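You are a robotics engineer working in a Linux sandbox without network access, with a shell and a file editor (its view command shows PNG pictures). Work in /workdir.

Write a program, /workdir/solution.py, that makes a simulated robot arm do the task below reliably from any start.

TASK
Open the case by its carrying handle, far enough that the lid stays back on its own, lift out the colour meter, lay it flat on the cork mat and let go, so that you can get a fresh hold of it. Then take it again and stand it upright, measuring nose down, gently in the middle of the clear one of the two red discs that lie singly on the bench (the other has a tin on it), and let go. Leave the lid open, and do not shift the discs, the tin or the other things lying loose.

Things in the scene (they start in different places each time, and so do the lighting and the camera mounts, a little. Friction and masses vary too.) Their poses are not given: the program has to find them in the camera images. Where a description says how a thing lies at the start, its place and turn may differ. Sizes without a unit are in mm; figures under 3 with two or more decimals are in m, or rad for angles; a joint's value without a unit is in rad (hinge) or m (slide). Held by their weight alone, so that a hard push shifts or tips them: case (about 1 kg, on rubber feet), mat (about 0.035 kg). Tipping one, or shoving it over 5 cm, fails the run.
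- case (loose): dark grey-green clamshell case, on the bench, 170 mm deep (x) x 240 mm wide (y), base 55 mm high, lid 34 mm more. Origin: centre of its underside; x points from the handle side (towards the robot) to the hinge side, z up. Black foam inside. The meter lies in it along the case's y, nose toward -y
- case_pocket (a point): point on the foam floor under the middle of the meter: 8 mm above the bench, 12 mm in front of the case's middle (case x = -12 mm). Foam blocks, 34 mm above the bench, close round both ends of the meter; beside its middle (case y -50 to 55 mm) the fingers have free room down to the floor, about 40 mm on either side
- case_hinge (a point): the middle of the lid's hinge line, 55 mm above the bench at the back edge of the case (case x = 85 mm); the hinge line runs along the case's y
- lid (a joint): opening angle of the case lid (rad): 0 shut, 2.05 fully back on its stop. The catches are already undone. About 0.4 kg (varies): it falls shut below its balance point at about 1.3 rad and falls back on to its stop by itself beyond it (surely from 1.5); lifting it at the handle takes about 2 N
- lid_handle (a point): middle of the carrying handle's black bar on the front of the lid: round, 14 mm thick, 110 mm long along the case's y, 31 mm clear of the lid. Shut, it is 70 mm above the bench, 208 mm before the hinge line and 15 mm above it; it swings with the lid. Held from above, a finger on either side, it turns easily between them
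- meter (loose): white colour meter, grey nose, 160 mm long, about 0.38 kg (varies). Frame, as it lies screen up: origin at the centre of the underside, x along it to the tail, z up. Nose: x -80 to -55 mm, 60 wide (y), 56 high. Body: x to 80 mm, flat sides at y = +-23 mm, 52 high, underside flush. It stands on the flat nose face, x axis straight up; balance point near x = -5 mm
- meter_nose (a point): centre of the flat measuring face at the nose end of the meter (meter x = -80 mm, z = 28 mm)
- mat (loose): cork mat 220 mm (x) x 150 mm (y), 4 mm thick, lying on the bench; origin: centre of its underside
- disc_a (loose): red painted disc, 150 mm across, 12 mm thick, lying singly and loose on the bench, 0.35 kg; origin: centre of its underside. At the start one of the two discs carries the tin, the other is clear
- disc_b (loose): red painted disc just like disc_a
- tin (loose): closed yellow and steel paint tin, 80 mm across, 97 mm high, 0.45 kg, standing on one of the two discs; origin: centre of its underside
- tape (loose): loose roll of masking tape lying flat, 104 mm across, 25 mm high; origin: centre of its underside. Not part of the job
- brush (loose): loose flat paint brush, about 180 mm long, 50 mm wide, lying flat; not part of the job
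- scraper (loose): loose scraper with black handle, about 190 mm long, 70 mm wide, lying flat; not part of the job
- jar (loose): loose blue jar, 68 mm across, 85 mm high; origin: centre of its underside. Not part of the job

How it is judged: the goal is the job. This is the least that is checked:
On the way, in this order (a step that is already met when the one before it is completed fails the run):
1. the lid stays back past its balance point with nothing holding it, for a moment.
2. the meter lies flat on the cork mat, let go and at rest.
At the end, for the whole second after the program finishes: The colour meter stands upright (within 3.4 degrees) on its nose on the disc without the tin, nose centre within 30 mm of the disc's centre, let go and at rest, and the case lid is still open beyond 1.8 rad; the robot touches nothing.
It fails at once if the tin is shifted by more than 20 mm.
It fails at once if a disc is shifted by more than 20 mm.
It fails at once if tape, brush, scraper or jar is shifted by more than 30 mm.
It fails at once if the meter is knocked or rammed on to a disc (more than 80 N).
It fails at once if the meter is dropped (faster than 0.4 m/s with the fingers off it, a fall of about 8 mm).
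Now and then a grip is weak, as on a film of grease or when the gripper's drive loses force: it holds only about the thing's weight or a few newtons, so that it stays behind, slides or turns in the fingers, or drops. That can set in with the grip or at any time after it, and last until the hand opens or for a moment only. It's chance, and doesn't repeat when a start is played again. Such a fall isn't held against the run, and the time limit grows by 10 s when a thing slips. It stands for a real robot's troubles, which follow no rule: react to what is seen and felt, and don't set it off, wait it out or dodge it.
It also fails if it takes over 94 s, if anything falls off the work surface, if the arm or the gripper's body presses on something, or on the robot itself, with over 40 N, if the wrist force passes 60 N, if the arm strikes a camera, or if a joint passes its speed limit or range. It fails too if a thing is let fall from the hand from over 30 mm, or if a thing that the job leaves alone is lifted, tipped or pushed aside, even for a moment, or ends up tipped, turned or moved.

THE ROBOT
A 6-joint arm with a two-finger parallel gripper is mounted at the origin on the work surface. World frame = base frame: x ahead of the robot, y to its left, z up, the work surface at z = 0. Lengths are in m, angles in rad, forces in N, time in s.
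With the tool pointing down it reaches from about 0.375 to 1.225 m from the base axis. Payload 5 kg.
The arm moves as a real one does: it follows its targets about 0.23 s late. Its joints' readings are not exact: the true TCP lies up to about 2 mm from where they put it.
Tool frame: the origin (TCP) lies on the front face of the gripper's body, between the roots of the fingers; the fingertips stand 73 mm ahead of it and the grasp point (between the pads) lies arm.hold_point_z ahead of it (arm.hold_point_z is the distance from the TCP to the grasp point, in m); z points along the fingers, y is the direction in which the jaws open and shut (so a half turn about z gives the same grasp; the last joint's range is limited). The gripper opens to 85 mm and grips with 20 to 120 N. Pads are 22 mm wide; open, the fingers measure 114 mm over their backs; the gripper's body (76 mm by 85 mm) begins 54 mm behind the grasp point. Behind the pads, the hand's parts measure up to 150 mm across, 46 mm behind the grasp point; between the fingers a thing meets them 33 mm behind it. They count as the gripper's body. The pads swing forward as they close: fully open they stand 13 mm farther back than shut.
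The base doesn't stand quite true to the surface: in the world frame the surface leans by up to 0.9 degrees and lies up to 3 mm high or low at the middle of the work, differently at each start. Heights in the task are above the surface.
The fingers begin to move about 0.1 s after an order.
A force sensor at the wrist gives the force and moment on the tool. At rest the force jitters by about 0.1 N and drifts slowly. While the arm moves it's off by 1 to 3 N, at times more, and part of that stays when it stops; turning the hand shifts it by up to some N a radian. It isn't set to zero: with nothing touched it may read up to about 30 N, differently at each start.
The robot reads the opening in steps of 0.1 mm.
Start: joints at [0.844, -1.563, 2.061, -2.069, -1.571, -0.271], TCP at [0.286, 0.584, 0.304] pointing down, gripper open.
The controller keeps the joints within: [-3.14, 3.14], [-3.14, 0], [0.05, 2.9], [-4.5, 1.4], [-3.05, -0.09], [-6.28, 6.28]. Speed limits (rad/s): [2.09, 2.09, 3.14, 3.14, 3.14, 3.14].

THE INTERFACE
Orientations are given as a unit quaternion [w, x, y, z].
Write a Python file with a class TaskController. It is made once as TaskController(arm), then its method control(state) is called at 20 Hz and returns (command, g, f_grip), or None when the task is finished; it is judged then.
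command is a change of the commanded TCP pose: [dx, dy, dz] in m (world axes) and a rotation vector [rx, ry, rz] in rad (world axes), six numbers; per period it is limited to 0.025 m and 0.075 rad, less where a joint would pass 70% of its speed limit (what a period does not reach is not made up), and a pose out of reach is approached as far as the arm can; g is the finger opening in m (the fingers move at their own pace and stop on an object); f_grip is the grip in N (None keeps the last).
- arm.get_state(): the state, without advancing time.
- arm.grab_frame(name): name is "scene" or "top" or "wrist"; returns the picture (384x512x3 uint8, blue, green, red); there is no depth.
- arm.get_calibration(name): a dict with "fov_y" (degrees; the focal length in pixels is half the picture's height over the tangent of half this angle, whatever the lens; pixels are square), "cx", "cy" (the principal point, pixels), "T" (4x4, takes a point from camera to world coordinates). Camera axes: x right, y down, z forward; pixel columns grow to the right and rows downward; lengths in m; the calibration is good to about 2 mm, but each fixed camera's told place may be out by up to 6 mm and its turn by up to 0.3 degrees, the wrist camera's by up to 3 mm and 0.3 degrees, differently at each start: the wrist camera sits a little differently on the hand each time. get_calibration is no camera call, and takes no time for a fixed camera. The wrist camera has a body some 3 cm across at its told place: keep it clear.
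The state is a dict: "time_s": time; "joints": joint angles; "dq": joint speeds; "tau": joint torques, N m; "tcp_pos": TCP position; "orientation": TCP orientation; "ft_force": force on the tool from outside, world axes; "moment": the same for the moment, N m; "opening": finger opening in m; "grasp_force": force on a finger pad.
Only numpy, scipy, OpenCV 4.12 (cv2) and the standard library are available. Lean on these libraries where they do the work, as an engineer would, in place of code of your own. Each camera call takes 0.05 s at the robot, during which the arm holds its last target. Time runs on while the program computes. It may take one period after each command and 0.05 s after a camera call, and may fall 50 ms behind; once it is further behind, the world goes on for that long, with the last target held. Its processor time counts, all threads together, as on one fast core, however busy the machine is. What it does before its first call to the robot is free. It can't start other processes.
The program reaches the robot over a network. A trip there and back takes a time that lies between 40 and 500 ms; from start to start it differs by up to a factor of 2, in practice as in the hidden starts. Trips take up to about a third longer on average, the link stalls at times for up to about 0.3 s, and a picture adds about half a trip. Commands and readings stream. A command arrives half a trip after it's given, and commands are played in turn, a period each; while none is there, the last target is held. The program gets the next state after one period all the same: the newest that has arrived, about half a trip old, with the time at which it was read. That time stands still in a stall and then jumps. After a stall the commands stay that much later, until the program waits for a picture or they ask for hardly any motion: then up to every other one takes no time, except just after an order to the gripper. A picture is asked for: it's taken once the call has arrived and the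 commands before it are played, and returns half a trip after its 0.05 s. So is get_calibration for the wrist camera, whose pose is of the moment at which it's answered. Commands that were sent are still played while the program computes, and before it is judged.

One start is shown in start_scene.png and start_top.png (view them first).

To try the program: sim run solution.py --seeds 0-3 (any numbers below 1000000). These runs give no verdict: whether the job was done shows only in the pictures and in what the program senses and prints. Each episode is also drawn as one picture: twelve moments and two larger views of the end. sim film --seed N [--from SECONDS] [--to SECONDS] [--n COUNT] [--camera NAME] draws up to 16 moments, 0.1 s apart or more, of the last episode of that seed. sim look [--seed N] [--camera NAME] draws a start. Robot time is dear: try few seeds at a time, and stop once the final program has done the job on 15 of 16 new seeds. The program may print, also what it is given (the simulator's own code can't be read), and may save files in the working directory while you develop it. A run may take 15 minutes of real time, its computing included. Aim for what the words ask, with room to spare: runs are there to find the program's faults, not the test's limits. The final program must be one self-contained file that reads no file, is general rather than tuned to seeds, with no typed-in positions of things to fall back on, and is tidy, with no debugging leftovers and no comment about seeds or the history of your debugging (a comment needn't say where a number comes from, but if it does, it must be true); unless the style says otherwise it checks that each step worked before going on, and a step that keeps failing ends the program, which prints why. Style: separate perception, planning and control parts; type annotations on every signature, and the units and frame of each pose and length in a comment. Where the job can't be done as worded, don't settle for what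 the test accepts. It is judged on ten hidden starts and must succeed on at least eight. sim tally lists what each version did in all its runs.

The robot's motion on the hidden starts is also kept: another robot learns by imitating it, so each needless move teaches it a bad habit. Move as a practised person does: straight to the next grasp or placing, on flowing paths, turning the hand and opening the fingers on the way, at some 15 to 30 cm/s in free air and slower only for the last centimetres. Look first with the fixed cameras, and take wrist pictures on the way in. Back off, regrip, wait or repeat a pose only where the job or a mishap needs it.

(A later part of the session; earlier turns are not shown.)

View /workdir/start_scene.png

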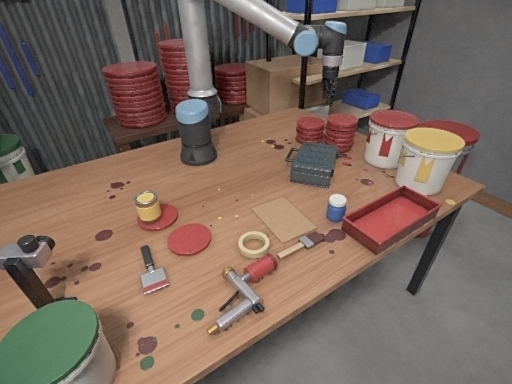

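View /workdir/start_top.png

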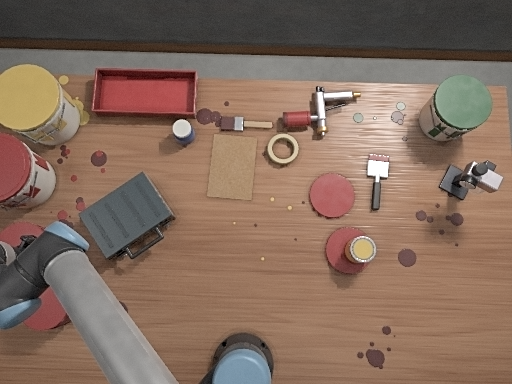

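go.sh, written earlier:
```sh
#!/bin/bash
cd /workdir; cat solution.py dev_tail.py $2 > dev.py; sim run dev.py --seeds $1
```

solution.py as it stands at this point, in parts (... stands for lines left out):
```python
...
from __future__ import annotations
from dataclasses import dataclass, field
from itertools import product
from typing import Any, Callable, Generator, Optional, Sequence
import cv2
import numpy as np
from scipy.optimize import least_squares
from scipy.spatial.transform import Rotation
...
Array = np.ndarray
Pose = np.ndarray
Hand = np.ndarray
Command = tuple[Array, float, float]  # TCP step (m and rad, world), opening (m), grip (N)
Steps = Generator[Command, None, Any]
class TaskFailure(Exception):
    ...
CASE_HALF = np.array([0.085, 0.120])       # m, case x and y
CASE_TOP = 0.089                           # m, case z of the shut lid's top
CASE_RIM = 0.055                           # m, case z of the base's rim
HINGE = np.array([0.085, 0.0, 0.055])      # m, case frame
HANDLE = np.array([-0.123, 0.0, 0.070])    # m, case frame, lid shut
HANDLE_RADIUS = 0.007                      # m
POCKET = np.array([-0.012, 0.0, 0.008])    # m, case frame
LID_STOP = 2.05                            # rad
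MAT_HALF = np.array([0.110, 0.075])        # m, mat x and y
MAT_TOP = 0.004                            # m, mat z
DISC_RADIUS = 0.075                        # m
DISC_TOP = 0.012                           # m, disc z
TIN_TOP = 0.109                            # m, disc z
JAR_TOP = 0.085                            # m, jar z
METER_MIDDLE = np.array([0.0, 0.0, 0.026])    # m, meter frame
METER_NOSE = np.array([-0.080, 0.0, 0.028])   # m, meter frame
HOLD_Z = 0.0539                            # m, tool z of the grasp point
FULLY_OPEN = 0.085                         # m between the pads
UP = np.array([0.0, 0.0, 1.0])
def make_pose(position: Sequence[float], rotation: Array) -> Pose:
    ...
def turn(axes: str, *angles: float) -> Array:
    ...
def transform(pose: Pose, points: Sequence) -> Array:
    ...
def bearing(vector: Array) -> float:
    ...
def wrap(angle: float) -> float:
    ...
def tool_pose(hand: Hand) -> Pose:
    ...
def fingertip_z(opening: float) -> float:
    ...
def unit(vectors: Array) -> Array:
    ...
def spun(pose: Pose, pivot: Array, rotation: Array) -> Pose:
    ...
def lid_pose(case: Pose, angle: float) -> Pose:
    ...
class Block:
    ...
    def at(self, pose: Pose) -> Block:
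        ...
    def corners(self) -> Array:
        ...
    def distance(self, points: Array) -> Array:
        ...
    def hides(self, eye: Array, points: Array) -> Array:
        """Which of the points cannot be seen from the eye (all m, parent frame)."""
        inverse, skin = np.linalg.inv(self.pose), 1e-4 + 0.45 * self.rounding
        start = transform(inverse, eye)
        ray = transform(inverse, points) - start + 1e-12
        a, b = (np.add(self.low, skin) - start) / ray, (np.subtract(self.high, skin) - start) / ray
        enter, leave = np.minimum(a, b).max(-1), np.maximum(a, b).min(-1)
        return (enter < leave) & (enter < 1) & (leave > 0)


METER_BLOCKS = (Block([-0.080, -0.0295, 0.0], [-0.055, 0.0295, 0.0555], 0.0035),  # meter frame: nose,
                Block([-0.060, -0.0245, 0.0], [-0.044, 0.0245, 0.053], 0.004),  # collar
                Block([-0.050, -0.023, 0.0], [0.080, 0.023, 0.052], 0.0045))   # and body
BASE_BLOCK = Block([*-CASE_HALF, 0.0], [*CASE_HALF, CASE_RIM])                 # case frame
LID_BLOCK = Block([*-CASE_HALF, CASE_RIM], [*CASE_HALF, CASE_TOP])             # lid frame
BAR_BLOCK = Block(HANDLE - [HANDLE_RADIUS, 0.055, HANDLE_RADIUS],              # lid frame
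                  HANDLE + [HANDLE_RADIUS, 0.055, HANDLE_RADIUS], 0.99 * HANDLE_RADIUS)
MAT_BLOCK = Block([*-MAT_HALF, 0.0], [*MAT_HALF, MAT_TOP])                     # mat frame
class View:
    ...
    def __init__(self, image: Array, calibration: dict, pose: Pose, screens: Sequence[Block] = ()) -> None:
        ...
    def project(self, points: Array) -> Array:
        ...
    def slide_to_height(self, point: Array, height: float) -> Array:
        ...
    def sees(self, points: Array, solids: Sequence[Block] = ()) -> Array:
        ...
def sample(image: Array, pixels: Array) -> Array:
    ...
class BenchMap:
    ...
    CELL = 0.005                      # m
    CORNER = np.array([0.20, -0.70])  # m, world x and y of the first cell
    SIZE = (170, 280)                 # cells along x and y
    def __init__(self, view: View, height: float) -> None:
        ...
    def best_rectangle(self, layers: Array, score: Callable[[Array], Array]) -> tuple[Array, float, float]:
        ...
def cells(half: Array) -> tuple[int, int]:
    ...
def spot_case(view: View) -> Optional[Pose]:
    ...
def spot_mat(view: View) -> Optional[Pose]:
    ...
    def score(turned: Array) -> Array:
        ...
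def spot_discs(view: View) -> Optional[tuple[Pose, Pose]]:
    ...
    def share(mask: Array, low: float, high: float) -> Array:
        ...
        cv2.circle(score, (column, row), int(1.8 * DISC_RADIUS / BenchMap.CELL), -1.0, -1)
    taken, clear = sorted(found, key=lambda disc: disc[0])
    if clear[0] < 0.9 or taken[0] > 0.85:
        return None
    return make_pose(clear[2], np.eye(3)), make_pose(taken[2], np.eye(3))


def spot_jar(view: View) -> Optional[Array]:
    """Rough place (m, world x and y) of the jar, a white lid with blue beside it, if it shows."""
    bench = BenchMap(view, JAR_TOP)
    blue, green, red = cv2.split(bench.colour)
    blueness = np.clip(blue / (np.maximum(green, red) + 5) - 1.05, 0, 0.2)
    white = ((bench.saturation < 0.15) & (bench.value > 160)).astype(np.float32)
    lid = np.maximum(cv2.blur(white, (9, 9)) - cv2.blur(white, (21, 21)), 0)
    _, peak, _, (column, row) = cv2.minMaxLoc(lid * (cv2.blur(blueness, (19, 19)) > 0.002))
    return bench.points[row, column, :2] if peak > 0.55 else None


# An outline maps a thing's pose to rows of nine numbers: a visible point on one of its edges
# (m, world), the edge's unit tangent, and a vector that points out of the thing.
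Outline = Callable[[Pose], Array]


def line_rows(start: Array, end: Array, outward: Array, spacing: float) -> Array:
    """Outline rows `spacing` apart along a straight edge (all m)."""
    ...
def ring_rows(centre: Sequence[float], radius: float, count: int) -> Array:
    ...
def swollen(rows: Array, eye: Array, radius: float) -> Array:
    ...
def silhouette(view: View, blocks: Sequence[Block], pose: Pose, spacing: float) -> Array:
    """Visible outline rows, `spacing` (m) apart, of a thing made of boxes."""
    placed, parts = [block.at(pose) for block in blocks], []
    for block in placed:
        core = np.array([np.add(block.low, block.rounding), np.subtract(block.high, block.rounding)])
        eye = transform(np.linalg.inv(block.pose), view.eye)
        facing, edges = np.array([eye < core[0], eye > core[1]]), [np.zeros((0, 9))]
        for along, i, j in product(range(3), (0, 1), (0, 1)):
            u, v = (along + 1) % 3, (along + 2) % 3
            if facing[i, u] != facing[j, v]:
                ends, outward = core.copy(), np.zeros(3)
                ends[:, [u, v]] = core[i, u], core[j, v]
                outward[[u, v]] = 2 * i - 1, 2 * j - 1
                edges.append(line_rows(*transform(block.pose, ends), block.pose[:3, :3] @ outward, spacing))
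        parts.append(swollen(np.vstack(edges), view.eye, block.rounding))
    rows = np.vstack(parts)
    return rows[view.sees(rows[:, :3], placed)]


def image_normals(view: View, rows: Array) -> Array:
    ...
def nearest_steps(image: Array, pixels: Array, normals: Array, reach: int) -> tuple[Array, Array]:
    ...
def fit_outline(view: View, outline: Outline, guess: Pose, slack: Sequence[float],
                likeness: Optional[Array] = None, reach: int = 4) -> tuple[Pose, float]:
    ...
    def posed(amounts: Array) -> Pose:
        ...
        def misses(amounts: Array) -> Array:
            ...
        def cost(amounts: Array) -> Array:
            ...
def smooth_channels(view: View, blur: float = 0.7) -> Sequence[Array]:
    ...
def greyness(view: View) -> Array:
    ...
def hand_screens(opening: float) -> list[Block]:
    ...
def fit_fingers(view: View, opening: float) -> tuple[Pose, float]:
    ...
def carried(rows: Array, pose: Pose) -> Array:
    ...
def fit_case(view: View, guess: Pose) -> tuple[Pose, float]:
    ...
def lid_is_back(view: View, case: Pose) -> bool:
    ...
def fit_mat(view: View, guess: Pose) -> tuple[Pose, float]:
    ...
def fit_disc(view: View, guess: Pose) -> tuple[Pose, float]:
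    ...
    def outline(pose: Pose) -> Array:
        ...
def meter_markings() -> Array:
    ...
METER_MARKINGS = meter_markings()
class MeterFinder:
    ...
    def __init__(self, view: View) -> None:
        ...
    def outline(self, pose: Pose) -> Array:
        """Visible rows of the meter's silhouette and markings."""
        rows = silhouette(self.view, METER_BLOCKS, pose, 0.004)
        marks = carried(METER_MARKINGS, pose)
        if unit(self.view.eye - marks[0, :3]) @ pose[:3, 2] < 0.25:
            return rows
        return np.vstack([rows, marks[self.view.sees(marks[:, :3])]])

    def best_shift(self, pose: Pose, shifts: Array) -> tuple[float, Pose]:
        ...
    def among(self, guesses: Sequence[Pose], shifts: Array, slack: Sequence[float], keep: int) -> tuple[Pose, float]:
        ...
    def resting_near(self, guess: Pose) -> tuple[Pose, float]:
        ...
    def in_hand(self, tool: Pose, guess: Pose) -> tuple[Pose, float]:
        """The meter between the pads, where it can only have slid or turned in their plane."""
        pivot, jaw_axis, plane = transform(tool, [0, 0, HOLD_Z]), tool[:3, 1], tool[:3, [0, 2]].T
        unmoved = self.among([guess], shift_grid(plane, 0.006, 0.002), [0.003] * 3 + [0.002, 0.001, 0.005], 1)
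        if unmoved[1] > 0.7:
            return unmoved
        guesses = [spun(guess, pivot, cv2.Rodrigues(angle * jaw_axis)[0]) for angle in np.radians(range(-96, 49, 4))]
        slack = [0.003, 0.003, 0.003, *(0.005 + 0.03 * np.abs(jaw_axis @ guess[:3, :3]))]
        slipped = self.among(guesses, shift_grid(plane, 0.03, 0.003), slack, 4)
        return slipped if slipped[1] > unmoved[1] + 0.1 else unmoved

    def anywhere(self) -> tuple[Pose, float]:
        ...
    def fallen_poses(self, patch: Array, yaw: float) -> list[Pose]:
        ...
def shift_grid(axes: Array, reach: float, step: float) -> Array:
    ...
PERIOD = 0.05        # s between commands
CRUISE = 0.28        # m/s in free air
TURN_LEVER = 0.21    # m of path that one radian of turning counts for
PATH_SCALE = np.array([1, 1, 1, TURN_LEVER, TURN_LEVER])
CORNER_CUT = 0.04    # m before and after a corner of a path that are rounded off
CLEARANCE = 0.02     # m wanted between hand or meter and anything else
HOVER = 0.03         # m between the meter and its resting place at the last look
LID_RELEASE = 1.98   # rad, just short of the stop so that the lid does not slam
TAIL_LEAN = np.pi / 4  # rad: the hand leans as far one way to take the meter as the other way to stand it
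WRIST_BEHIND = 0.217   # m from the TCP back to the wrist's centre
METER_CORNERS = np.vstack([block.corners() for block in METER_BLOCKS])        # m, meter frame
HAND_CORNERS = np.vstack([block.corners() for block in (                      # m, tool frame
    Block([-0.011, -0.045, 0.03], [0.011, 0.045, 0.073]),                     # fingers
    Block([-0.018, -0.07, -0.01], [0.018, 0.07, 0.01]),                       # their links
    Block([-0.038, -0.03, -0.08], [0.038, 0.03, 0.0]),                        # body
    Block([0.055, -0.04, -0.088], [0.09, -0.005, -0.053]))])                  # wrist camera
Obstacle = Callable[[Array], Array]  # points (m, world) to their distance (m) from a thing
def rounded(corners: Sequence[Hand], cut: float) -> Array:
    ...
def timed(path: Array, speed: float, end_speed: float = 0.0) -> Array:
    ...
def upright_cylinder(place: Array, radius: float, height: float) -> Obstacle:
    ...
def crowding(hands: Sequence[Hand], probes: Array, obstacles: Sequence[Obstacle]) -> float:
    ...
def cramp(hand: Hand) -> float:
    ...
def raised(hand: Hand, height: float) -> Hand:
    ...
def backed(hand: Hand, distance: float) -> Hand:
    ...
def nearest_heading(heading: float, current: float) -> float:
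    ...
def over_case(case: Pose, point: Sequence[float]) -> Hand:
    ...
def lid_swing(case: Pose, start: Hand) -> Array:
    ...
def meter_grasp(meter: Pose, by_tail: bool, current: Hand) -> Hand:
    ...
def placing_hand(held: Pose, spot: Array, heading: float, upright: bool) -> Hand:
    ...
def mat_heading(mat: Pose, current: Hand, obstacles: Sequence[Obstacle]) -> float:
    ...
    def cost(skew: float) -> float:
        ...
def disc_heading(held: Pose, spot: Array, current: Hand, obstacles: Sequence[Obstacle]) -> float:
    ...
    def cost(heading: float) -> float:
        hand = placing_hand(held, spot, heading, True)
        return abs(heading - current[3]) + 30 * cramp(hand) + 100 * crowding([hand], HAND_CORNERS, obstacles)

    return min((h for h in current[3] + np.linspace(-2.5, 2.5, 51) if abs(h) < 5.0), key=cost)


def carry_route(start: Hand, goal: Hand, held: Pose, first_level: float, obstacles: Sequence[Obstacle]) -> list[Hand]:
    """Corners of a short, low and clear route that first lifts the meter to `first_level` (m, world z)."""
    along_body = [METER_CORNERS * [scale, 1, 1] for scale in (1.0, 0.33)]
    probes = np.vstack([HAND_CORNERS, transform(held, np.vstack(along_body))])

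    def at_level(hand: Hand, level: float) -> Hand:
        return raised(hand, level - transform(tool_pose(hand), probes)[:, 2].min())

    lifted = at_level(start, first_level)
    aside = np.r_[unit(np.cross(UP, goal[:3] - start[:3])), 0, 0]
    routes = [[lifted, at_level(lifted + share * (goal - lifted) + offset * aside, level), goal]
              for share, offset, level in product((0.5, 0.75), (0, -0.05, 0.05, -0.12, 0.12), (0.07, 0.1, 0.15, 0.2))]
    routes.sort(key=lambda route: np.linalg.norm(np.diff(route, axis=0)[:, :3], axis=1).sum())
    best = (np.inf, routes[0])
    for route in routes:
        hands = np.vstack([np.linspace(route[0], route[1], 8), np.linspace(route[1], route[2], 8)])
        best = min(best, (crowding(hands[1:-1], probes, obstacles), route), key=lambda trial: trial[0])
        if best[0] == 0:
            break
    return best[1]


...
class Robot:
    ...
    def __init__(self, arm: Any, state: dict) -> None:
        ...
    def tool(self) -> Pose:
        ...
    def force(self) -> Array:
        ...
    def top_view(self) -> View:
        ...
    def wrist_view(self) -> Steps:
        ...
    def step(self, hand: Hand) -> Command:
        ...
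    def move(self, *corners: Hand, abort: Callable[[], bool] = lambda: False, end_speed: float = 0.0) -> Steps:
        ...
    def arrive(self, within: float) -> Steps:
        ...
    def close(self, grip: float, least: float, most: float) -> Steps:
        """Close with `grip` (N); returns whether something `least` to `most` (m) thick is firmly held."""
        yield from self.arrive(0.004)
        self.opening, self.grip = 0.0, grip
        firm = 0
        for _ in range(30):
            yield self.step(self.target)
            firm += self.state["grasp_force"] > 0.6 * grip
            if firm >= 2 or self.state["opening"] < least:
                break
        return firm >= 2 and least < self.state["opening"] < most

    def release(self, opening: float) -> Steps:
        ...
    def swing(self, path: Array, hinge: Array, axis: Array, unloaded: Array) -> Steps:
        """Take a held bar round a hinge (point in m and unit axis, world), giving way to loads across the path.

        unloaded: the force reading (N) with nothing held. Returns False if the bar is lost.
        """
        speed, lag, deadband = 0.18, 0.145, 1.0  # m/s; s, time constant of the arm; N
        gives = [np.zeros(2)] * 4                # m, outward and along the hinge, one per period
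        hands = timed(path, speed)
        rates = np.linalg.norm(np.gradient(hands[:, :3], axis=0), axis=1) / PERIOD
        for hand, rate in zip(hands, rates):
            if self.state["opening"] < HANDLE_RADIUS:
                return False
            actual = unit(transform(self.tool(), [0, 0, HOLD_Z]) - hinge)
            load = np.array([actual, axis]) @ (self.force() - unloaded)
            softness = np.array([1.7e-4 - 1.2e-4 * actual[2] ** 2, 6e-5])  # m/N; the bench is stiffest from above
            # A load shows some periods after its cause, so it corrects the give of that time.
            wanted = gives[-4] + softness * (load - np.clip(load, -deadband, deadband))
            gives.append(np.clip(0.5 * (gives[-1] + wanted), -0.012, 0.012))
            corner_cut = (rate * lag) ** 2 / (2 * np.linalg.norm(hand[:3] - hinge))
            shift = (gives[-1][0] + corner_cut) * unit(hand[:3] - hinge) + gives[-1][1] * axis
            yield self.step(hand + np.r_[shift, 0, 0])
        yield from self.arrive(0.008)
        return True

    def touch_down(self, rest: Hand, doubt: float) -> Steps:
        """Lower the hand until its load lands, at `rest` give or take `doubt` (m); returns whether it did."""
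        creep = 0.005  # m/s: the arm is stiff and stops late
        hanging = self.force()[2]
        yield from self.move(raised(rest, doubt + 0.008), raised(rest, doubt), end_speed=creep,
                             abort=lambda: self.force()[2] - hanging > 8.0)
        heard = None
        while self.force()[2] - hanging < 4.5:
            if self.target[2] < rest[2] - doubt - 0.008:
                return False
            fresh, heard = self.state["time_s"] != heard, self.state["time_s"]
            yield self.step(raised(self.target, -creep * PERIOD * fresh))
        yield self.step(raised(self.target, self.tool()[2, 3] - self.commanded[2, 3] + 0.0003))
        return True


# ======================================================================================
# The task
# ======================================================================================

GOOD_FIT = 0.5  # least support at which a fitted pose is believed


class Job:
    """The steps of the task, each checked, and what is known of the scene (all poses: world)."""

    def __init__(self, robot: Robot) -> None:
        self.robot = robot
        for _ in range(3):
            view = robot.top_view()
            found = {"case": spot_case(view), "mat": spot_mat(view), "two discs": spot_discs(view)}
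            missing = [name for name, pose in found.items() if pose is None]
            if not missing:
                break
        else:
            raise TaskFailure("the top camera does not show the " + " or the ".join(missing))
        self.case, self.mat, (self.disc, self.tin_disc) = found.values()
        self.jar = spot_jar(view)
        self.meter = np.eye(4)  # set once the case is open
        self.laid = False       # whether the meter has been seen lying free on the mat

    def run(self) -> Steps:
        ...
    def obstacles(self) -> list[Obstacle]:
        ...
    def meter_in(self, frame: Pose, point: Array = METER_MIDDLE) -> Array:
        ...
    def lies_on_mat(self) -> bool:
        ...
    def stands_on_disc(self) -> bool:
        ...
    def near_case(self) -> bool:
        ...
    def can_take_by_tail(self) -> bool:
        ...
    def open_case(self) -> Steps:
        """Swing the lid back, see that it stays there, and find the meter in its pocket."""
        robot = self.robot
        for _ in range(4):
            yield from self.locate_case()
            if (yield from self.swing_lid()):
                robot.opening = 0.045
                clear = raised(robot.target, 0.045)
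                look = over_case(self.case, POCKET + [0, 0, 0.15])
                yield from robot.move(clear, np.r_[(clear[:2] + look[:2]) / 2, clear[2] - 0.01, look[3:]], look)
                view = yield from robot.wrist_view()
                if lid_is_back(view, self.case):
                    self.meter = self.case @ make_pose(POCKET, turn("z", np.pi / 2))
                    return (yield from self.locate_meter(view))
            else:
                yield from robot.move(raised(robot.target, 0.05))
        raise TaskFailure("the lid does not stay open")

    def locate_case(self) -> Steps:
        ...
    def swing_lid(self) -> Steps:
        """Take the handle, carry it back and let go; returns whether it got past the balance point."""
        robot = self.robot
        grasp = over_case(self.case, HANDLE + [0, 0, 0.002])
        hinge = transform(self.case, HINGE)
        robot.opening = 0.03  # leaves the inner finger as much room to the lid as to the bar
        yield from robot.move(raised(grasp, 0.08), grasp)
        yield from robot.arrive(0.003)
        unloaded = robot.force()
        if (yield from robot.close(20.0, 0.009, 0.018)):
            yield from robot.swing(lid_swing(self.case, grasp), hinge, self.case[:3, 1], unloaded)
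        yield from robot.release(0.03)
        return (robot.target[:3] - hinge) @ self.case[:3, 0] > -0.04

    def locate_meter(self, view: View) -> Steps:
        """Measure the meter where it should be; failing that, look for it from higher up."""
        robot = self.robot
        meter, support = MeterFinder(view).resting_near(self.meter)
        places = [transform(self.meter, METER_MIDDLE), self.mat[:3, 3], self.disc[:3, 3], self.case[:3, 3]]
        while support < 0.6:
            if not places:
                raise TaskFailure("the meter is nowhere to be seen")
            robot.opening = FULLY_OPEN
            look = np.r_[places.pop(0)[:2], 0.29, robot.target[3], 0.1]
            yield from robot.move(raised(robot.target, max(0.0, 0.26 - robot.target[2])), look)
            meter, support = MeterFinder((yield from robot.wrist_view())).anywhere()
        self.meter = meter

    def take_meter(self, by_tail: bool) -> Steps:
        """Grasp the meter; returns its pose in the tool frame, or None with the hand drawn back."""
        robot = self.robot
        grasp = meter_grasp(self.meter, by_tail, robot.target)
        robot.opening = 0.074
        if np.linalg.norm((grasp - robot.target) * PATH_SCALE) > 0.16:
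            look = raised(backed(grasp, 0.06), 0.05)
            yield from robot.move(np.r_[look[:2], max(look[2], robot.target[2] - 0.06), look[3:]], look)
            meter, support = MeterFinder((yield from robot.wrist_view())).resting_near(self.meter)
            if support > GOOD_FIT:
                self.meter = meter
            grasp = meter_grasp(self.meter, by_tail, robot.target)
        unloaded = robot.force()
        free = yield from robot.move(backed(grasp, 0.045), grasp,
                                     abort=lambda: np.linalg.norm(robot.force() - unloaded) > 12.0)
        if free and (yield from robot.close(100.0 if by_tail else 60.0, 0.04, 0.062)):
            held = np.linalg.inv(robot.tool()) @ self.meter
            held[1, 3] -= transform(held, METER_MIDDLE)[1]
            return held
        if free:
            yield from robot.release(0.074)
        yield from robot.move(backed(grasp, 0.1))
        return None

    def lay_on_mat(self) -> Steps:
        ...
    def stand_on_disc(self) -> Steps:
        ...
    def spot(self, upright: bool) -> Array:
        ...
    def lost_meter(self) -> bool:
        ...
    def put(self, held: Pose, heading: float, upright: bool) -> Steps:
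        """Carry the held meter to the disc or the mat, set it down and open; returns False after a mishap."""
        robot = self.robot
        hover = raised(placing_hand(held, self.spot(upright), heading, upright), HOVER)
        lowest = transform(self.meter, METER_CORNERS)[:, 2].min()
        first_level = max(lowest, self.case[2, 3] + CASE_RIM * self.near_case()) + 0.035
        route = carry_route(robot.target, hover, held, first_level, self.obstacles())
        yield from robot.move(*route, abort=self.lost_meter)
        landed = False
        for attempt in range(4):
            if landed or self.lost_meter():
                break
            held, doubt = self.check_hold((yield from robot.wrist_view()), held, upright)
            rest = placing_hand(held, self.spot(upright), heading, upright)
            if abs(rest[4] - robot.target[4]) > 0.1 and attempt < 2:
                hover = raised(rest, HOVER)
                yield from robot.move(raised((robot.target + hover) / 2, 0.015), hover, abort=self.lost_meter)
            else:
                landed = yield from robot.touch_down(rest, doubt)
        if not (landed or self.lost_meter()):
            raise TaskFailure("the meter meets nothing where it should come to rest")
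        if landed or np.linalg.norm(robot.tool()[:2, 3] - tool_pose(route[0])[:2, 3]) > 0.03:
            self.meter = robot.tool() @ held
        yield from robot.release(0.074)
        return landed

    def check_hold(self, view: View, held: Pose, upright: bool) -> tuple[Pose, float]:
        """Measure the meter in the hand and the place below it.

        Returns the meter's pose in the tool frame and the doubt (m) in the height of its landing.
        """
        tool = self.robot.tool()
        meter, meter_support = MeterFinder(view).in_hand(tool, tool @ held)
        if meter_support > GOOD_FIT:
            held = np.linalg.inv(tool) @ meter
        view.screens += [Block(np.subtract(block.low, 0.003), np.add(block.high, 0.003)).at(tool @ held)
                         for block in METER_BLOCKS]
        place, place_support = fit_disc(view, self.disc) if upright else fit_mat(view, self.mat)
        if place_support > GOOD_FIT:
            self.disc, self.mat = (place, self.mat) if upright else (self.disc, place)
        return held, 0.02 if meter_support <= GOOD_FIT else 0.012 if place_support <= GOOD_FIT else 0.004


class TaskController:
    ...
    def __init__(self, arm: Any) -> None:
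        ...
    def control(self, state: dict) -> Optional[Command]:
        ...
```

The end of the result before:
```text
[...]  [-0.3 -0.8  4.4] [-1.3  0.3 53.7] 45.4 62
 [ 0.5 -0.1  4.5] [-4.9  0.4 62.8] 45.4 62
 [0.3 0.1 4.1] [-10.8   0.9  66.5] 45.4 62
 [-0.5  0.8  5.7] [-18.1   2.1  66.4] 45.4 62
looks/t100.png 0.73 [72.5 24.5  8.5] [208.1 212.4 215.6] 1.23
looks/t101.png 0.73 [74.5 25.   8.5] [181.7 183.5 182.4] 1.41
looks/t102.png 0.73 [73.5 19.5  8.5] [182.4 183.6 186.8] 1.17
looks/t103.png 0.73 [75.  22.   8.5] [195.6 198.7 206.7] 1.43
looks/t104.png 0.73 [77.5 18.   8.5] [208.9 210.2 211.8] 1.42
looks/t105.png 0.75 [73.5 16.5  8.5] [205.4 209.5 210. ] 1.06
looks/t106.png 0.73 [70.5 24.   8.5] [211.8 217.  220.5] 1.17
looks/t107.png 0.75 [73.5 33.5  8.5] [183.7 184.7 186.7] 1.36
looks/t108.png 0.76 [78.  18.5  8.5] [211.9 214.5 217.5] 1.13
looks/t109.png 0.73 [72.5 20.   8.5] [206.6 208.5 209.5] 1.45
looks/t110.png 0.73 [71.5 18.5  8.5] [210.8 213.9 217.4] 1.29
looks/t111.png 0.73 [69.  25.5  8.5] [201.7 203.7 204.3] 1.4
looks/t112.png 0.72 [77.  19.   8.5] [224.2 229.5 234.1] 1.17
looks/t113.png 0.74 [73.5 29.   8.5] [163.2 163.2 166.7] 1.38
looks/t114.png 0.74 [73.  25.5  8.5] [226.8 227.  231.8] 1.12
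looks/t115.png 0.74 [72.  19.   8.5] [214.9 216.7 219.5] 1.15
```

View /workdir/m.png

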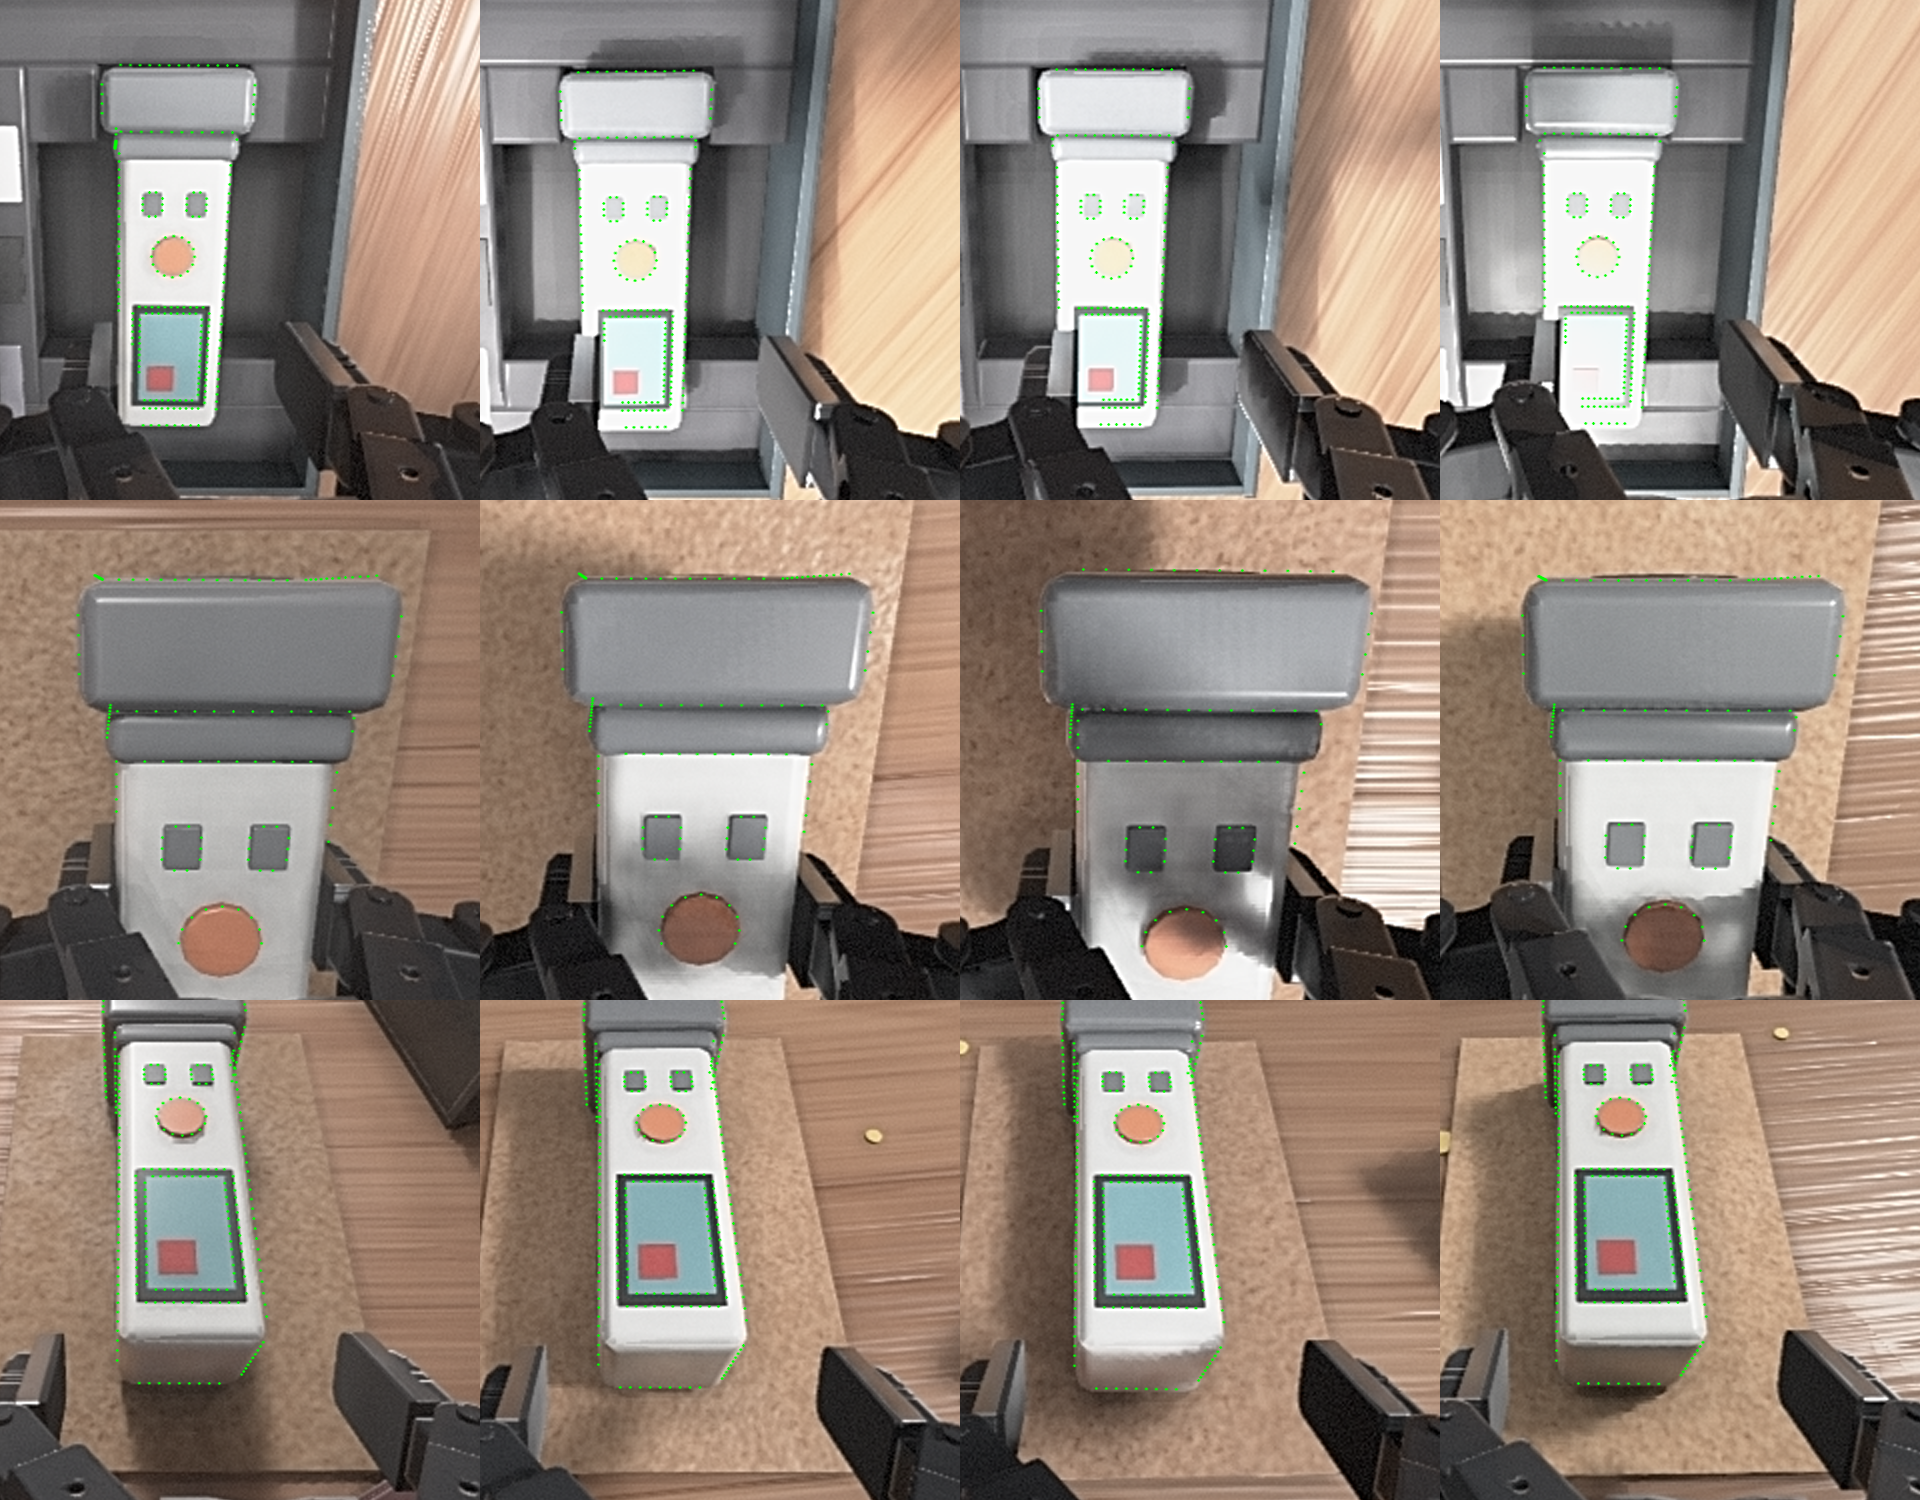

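```bash
cd /workdir; python3 - <<'E'
exec(open('ed.py').read())
between("def spot_jar","# An outline maps",'''def spot_jar(view: View) -> Optional[Array]:
    """Rough place (m, world x and y) of the jar, from its round white lid, if that shows."""
    bench = BenchMap(view, JAR_TOP)
    white = ((bench.saturation < 0.15) & (bench.value > 140)).astype(np.float32)
    _, peak, _, (column, row) = cv2.minMaxLoc(cv2.blur(white, (9, 9)) - cv2.blur(white, (21, 21)))
    return bench.points[row, column, :2] if peak > 0.6 else None


''')
rep("Block([-0.050, -0.023, 0.0], [0.080, 0.023, 0.052], 0.0045))   ","Block([-0.050, -0.0225, 0.0], [0.080, 0.0225, 0.052], 0.005))")
rep("    return rows[view.sees(rows[:, :3], placed)]","    end_on = np.abs((unit(rows[:, :3] - view.eye) * rows[:, 3:6]).sum(1)) > 0.9\n    return rows[view.sees(rows[:, :3], placed) & ~end_on]")
rep("silhouette(self.view, METER_BLOCKS, pose, 0.004)","silhouette(self.view, METER_BLOCKS, pose, 0.003)")
rep("robot.opening = 0.045","robot.opening = 0.074")
s=s.replace("0.074","METER_OPENING")
rep("GOOD_FIT = 0.5  # least support at which a fitted pose is believed\n",'''GOOD_FIT = 0.5         # least support at which a fitted pose is believed
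METER_OPENING = 0.074  # m between the pads when they go round the meter
LIGHT_GRIP = 25.0      # N, for the handle and for the meter at its balance point
TAIL_GRIP = 100.0      # N, so that the meter's weight cannot turn it in the fingers
''')
rep("100.0 if by_tail else 60.0","TAIL_GRIP if by_tail else LIGHT_GRIP")
rep("N, for the handle and for the meter at its balance point","N, for the meter at its balance point")
rep("LIGHT_GRIP = 25.0 ","HANDLE_GRIP = 20.0     # N, so that the bar turns easily\nLIGHT_GRIP = 25.0 ")
rep("robot.close(20.0,","robot.close(HANDLE_GRIP,")
rep("-0.012, 0.012))","-0.018, 0.018))")
rep("        for _ in range(30):\n            yield self.step(self.target)\n            firm","        for _ in range(24):\n            yield self.step(self.target)\n            firm")
between("def carry_route","    aside = ",'''def carry_route(lifted: Hand, goal: Hand, held: Pose, obstacles: Sequence[Obstacle]) -> list[Hand]:
    """Corners of a short, low and clear route for the meter (`held`: its pose in the tool frame)."""
    along_body = [METER_CORNERS * [scale, 1, 1] for scale in (1.0, 0.33)]
    probes = np.vstack([HAND_CORNERS, transform(held, np.vstack(along_body))])

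    def at_level(hand: Hand, level: float) -> Hand:
        return raised(hand, level - transform(tool_pose(hand), probes)[:, 2].min())

''')
rep("goal[:3] - start[:3])), 0, 0]","goal[:3] - lifted[:3])), 0, 0]")
rep("def carry_route",'''def lift_off(start: Hand, goal: Hand, rise: float) -> Hand:
    """Hand to which the meter is first lifted, by at least `rise` (m).

    A meter that is to be turned upright starts to turn at once and goes high enough to hang
    clear of the bench, should it swing down in the fingers.
    """
    if abs(goal[4] - start[4]) < 0.8:
        return raised(start, rise)
    return raised(start + (goal - start) * [0.1, 0.1, 0, 0.2, 0.4], max(rise, 0.145))


def carry_route''')
# touch-down stops when the load is lost
rep('''    def touch_down(self, rest: Hand, doubt: float) -> Steps:
        """Lower the hand until its load lands, at `rest` give or take `doubt` (m); returns whether it did."""''','''    def touch_down(self, rest: Hand, doubt: float, lost: Callable[[], bool]) -> Steps:
        """Lower the hand until its load lands, at `rest` give or take `doubt` (m); returns whether it did."""''')
rep("abort=lambda: self.force()[2] - hanging > 8.0)","abort=lambda: lost() or self.force()[2] - hanging > 8.0)")
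rep("            if self.target[2] < rest[2] - doubt - 0.008:\n                return False\n","            if lost() or self.target[2] < rest[2] - doubt - 0.008:\n                break\n")
rep("        yield self.step(raised(self.target, self.tool()[2, 3] - self.commanded[2, 3] + 0.0003))\n        return True","        landed = self.force()[2] - hanging >= felt and not lost()\n        overrun = self.tool()[2, 3] - self.commanded[2, 3] + 0.0003  # m\n        yield self.step(raised(self.target, min(overrun, 0.02)))\n        return landed")
rep("- hanging < 4.5:","- hanging < felt:")
rep("        creep = 0.005  # m/s: the arm is stiff and stops late\n","        creep = 0.005  # m/s: the arm is stiff and stops late\n        felt = 4.5     # N\n")
between("        lowest = transform(self.meter, METER_CORNERS)","        landed = False",'''        lowest = transform(self.meter, METER_CORNERS)[:, 2].min()
        rise = 0.035 + (max(0.0, self.case[2, 3] + CASE_RIM - lowest) if self.near_case() else 0.0)
        route = carry_route(lift_off(robot.target, hover, rise), hover, held, self.obstacles())
        yield from robot.move(*route, abort=self.lost_meter)
''')
between("        if landed or np.linalg.norm(robot.tool()","    def check_hold",'''        if landed:
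            self.meter = robot.tool() @ held
        self.last_held = transform(robot.tool() @ held, METER_MIDDLE)
        yield from robot.release(METER_OPENING)
        if not landed:
            yield from robot.move(raised(robot.target, 0.05))
        return landed

''')
rep("        self.meter = np.eye(4)  # set once the case is open\n        self.laid = False       # whether","        self.meter = np.eye(4)             # where it last came to rest; set once the case is open\n        self.last_held = self.case[:3, 3]  # m, world: where to look first if it is not there\n        self.laid = False                  # whether")
rep("places = [transform(self.meter, METER_MIDDLE), ","places = [self.last_held, ")
save()
E
cat > inj_tail.py <<'E'

# fault injection: (index of the close call, ticks after it, ticks loose, opening)
_TC2=TaskController
class TaskController(_TC2):
    n=0;k=0;was=False
    def control(s,st):
        c=super().control(st)
        now='close' in G['ph']
        if s.was and not now:s.n+=1;s.k=0
        s.was=now;s.k+=1
        for n,k,d,o in FAULTS:
            if c is not None and s.n==n and k<=s.k<k+d and c[1]==0:
                if s.k==k:print('INJECT',st['time_s'])
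                return c[0],o,c[2]
        return c
E
cat > inj.sh <<'E'
#!/bin/bash
cd /workdir; (cat inj_tail.py; echo "FAULTS=$2") > inj_tmp.py; ./go.sh $1 inj_tmp.py | grep -v -e fit_fingers
E
chmod +x inj.sh; python3 -m pyflakes solution.py 2>/dev/null; sed -i '/fit_fingers/d' t5.py; python3 t5.py | grep -v sil && ./inj.sh 6 "[(1,22,7,.026),(3,1,12,.052),(4,34,7,.055)]"
```

```text
[0.765 0.225]
[512.6 360.2   5.3   0.    0.   11.6] 0.8416289592760181 False True False
1 [510.6 361.   15.    0.1  -0.3 102. ] 0.86 [  -1.2   -9.8  204.7 -179.9    0.3  179.6] 0.08
2 [501.9 358.3  13.6  -0.6   0.7 102. ] 0.83 [ -5.2   0.6  86.7 179.6  -0.7 179.7] 0.07
3 [543.7 -67.5  52.7  -0.4   0.7  -4.7] 0.77 [ -5.3   0.4  91.6 179.6  -0.7 179.7] 0.03
   place [545.6 -63.7   1.5   0.   -0.   -8.1] 0.9913793103448276
4 [545.3 -68.6   7.2  -0.1  -0.5  -4.8] 0.92 [ 11.5  -0.3 181.2 179.7  45.  179.7] 0.08
   place [543.7 -63.6   1.2   0.1   0.1  -8. ] 0.948905109489051
5 [544.9 -68.1   5.6   0.1  -1.   -4.7] 0.86 [ 18.    0.3 123.8 179.8  46.  179.6] 0.07
   place [544.2 -63.5   1.    0.2   0.   -8. ] 0.9333333333333333
6 [ 300.1 -286.6  127.9 -165.5  -89.1 -129.1] 0.7 [ 19.6   0.4 124.7 179.8  46.  179.6] 0.03
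   place [ 288.2 -315.     0.1    0.     0.     0. ] 0.8923076923076924
seed 6: ran (17.95 s, 0.38 s of it while the program computed)
  peaks (forces smoothed over 0.04 s; joint_speed as a share of its limit): {'wrist_N': 14.76, 'joint_speed': 0.21}
  printed:
    /workdir/data/r_576765.pkl
       3.8 fit_case [532.2 238.4   4.    0.2   0.3  28.9] 0.92
    5.5-5.9 close True dF 4 open 13.1 gf 21
    INJECT 6.9833
    5.9-8.8 swing True dF 12 
    8.8-9.1 release None dF 5 
       11.1 resting_near [527.2 233.7  15.3   0.4  -0.4 118.9] 0.84
    12.2-13.0 close True dF 8 open 45.7 gf 26
       16.4 in_hand [ 0.3  0.  -8.2 -0.   0.   0.3] 0.81
       16.4 fit_mat [ 439.2 -100.6    4.3    0.     0.2    6.4] 0.90
    Traceback (most recent call last):
      File "/workdir/dev.py", line 1199, in control
        try:c=super().control(st)
              ~~~~~~~~~~~~~~~^^^^
      File "/workdir/dev.py", line 1149, in control
        return next(self.steps)
      File "/workdir/dev.py", line 943, in run
        yield from self.lay_on_mat()
      File "/workdir/dev.py", line 1067, in lay_on_mat
        if held is not None and (yield from self.put(held, mat_heading(self.mat, robot.target, self.obstacles()), False)):
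                                 ^^^^^^^^^^^^^^^^^^^^^^^^^^^^^^^^^^^^^^^^^^^^^^^^^^^^^^^^^^^^^^^^^^^^^^^^^^^^^^^^^^^^^^^
      File "/workdir/dev.py", line 1106, in put
        landed = yield from robot.touch_down(rest, doubt)
                 ^^^^^^^^^^^^^^^^^^^^^^^^^^^^^^^^^^^^^^^^
      File "/workdir/dev.py", line 1165, in w
        r=yield from f(s,*a,**k)
                     ~^^^^^^^^^^
    TypeError: Robot.touch_down() missing 1 required positional argument: 'lost'
seed 6 drawn, picture: /workdir/pics/film_16_6.png
1 run
```

```bash
cd /workdir; sed -i 's/robot.touch_down(rest, doubt)/robot.touch_down(rest, doubt, self.lost_meter)/' solution.py
cat > reg.py <<'E'
exec(open('solution.py').read()+open('viz.py').read())
import pickle,sys
def load(f):
    G=pickle.load(open(f'keep/r_{f}.pkl','rb'))
    return G,[View(im,l,p,[b.at(t) for b in hand_screens(o)]) for _,im,p,t,o,l in G['views']],[v[3] for v in G['views']]
if __name__=='__main__':
  for hw,r in((22.5,5),(23,5),(23,6.5)):
    METER_BLOCKS=(*METER_BLOCKS[:2],Block([-.05,-hw/1e3,0],[.08,hw/1e3,.052],r/1e3));print(hw,r)
    for f in('556934','167592','41468','510162','1260535','257366','576765'):
        G,V,T=load(f)
        R=turn('z',bearing(T[1][:,0])+np.pi/2);case=make_pose(transform(T[1],[0,0,HOLD_Z])-R@[-.1,.03,.23],R);case,_=fit_case(V[1],case)
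        g=case@make_pose(POCKET,turn('z',np.pi/2));m,s=MeterFinder(V[2]).resting_near(g);o='%s case dz %+.1f %.2f'%(f,(m[2,3]-g[2,3])*1e3,s);m[2,3]=g[2,3]
        L=G['log'];ends=lambda n:[L[i] for i in range(len(L)-1) if L[i][2]==n!=L[i+1][2]]
        held=np.linalg.inv(ends('close')[1][1])@m;g=T[3]@held;m,s=MeterFinder(V[3]).in_hand(T[3],g);o+=' | hand dz %+.1f %.2f'%((m[2,3]-g[2,3])*1e3,s)
        if len(V)>4:
            V[3].screens+=[Block(np.subtract(b.low,.003),np.add(b.high,.003)).at(m) for b in METER_BLOCKS]
            mat,_=fit_mat(V[3],make_pose([*m[:2,3],0],turn('z',bearing(m[:,0]))));drop=T[3][2,3]-ends('touch_down')[0][0]['tcp_pos'][2]
            o+=' vs touch %+.1f'%((m[2,3]-drop-mat[2,3]-.004)*1e3);g=m.copy();g[2,3]=mat[2,3]+.004
            m,s=MeterFinder(V[4]).resting_near(g);o+=' | mat dz %+.1f %.2f'%((m[2,3]-g[2,3])*1e3,s)
        print(o)
E
mkdir -p keep; cp data/r_*.pkl keep/; python3 reg.py
```

```text
22.5 5
556934 case dz +0.6 0.85 | hand dz -0.1 0.70 vs touch +1.7 | mat dz +0.6 0.89
167592 case dz +1.5 0.84 | hand dz +0.9 0.82 vs touch +1.4 | mat dz +0.9 0.93
41468 case dz +0.8 0.79 | hand dz -4.4 0.78 vs touch +0.8 | mat dz +0.5 0.86
510162 case dz -1.2 0.74 | hand dz +1.4 0.71 vs touch +2.7 | mat dz +3.0 0.88
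1260535 case dz +3.7 0.89 | hand dz -2.6 0.82 vs touch -2.0 | mat dz +2.9 0.85
257366 case dz +3.5 0.72 | hand dz -2.9 0.73 vs touch +0.7 | mat dz +4.2 0.88
576765 case dz +3.2 0.84 | hand dz -5.4 0.81
23 5
556934 case dz -1.9 0.86 | hand dz -0.3 0.70 vs touch +1.5 | mat dz -0.1 0.90
167592 case dz +0.4 0.85 | hand dz -0.2 0.83 vs touch +0.2 | mat dz +0.9 0.91
41468 case dz +0.2 0.87 | hand dz -4.6 0.84 vs touch +0.6 | mat dz -0.3 0.89
510162 case dz -1.4 0.83 | hand dz +1.5 0.69 vs touch +2.8 | mat dz +1.7 0.86
1260535 case dz +1.6 0.83 | hand dz -2.8 0.80 vs touch -2.2 | mat dz +2.4 0.80
257366 case dz -1.5 0.82 | hand dz -4.6 0.86 vs touch -1.0 | mat dz +2.6 0.89
576765 case dz +1.7 0.89 | hand dz -6.2 0.73
23 6.5
556934 case dz -1.4 0.87 | hand dz -0.1 0.83 vs touch +1.6 | mat dz +0.5 0.92
167592 case dz +1.0 0.87 | hand dz +1.0 0.75 vs touch +1.5 | mat dz +1.5 0.91
41468 case dz +0.9 0.84 | hand dz -4.2 0.84 vs touch +1.1 | mat dz +0.3 0.89
510162 case dz -0.2 0.82 | hand dz +0.4 0.73 vs touch +1.7 | mat dz +2.4 0.87
1260535 case dz +1.6 0.78 | hand dz -2.6 0.82 vs touch -1.9 | mat dz +2.4 0.85
257366 case dz -0.8 0.83 | hand dz -2.8 0.75 vs touch +0.8 | mat dz +3.8 0.89
576765 case dz +1.8 0.84 | hand dz -5.4 0.79
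```

```bash
cd /workdir; python3 - <<'E'
exec(open('ed.py').read())
rep("Block([-0.050, -0.0225, 0.0], [0.080, 0.0225, 0.052], 0.005))","Block([-0.050, -0.023, 0.0], [0.080, 0.023, 0.052], 0.006))")
rep("shift_grid(plane, 0.006, 0.002)","shift_grid(plane, 0.009, 0.0015)")
rep("GOOD_FIT else 0.004","GOOD_FIT else 0.0045")
save()
E
./inj.sh 6 "[(1,18,10,.04),(3,1,12,.052),(4,34,7,.055)]"
```

```text
seed 6: ran (52.97 s, 1.63 s of it while the program computed)
  peaks (forces smoothed over 0.04 s; joint_speed as a share of its limit): {'wrist_N': 19.67, 'joint_speed': 0.45}
  printed:
    /workdir/data/r_576765.pkl
       3.8 fit_case [532.3 238.4   4.1   0.2   0.3  28.9] 0.90
    5.5-5.9 close True dF 4 open 13.1 gf 21
    INJECT 6.7583
    5.9-7.7 swing False dF 11 
    7.7-8.0 release None dF 2 
       11.4 fit_case [532.7 239.5   4.2   0.3   0.3  29. ] 0.88
    13.2-13.6 close True dF 4 open 13.1 gf 22
    13.6-16.7 swing True dF 13 
    16.7-17.1 release None dF 6 
       19.1 resting_near [527.4 235.6  12.7   0.6  -0.7 118.8] 0.85
    20.4-21.2 close True dF 13 open 45.8 gf 26
    INJECT 21.1833
    22.1-22.6 release None dF 4 
       23.6 resting_near [526.9 238.4   9.3   0.9  -1.  119. ] 0.87
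       25.3 resting_near [527.6 236.6  13.1   0.2  -1.3 118.9] 0.88
    26.5-27.3 close True dF 27 open 45.8 gf 25
    INJECT 28.9167
    29.6-30.1 release None dF 4 
       31.1 resting_near [527.6 236.6  13.1   0.2  -1.3 112.9] 0.00
       32.9 anywhere [ 444.5   35.2   51.6 -177.2   -4.5   49.1] 0.85
       35.3 resting_near [ 445.    34.9   52.8 -177.3   -4.    49.5] 0.76
    36.4-37.3 close True dF 15 open 45.8 gf 30
       39.1 in_hand [ 1.1 -0.8  8.5  0.   0.  -0.1] 0.51
       39.1 fit_mat [ 439.2 -100.6    4.2    0.     0.2    6.4] 0.89
    39.1-40.1 touch_down True dF 8 landed +7.7 mm vs predicted, doubt 4
    40.1-40.4 release None dF 4 
       42.2 resting_near [ 439.2 -102.7   58.8 -177.6    0.7    5.2] 0.80
    43.2-44.0 close True dF 17 open 45.0 gf 101
       47.0 in_hand [-2.5 -0.2 -2.  -0.  -0.   0.1] 0.67
       47.0 fit_disc [ 347.3 -383.2    3.2    0.     0.     0. ] 0.84
    47.0-49.6 touch_down True dF 7 landed -0.7 mm vs predicted, doubt 4
    49.6-50.0 release None dF 19 
       51.2 resting_near [ 318.9 -387.8   98.1  178.9  -89.3    7.5] 0.66
    nose on disc [-1.6 -1.6 14.5] tilt 0.7
    Done: the meter stands on the clear disc and the lid is open.
seed 6 drawn, picture: /workdir/pics/film_17_6.png
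1 run
```

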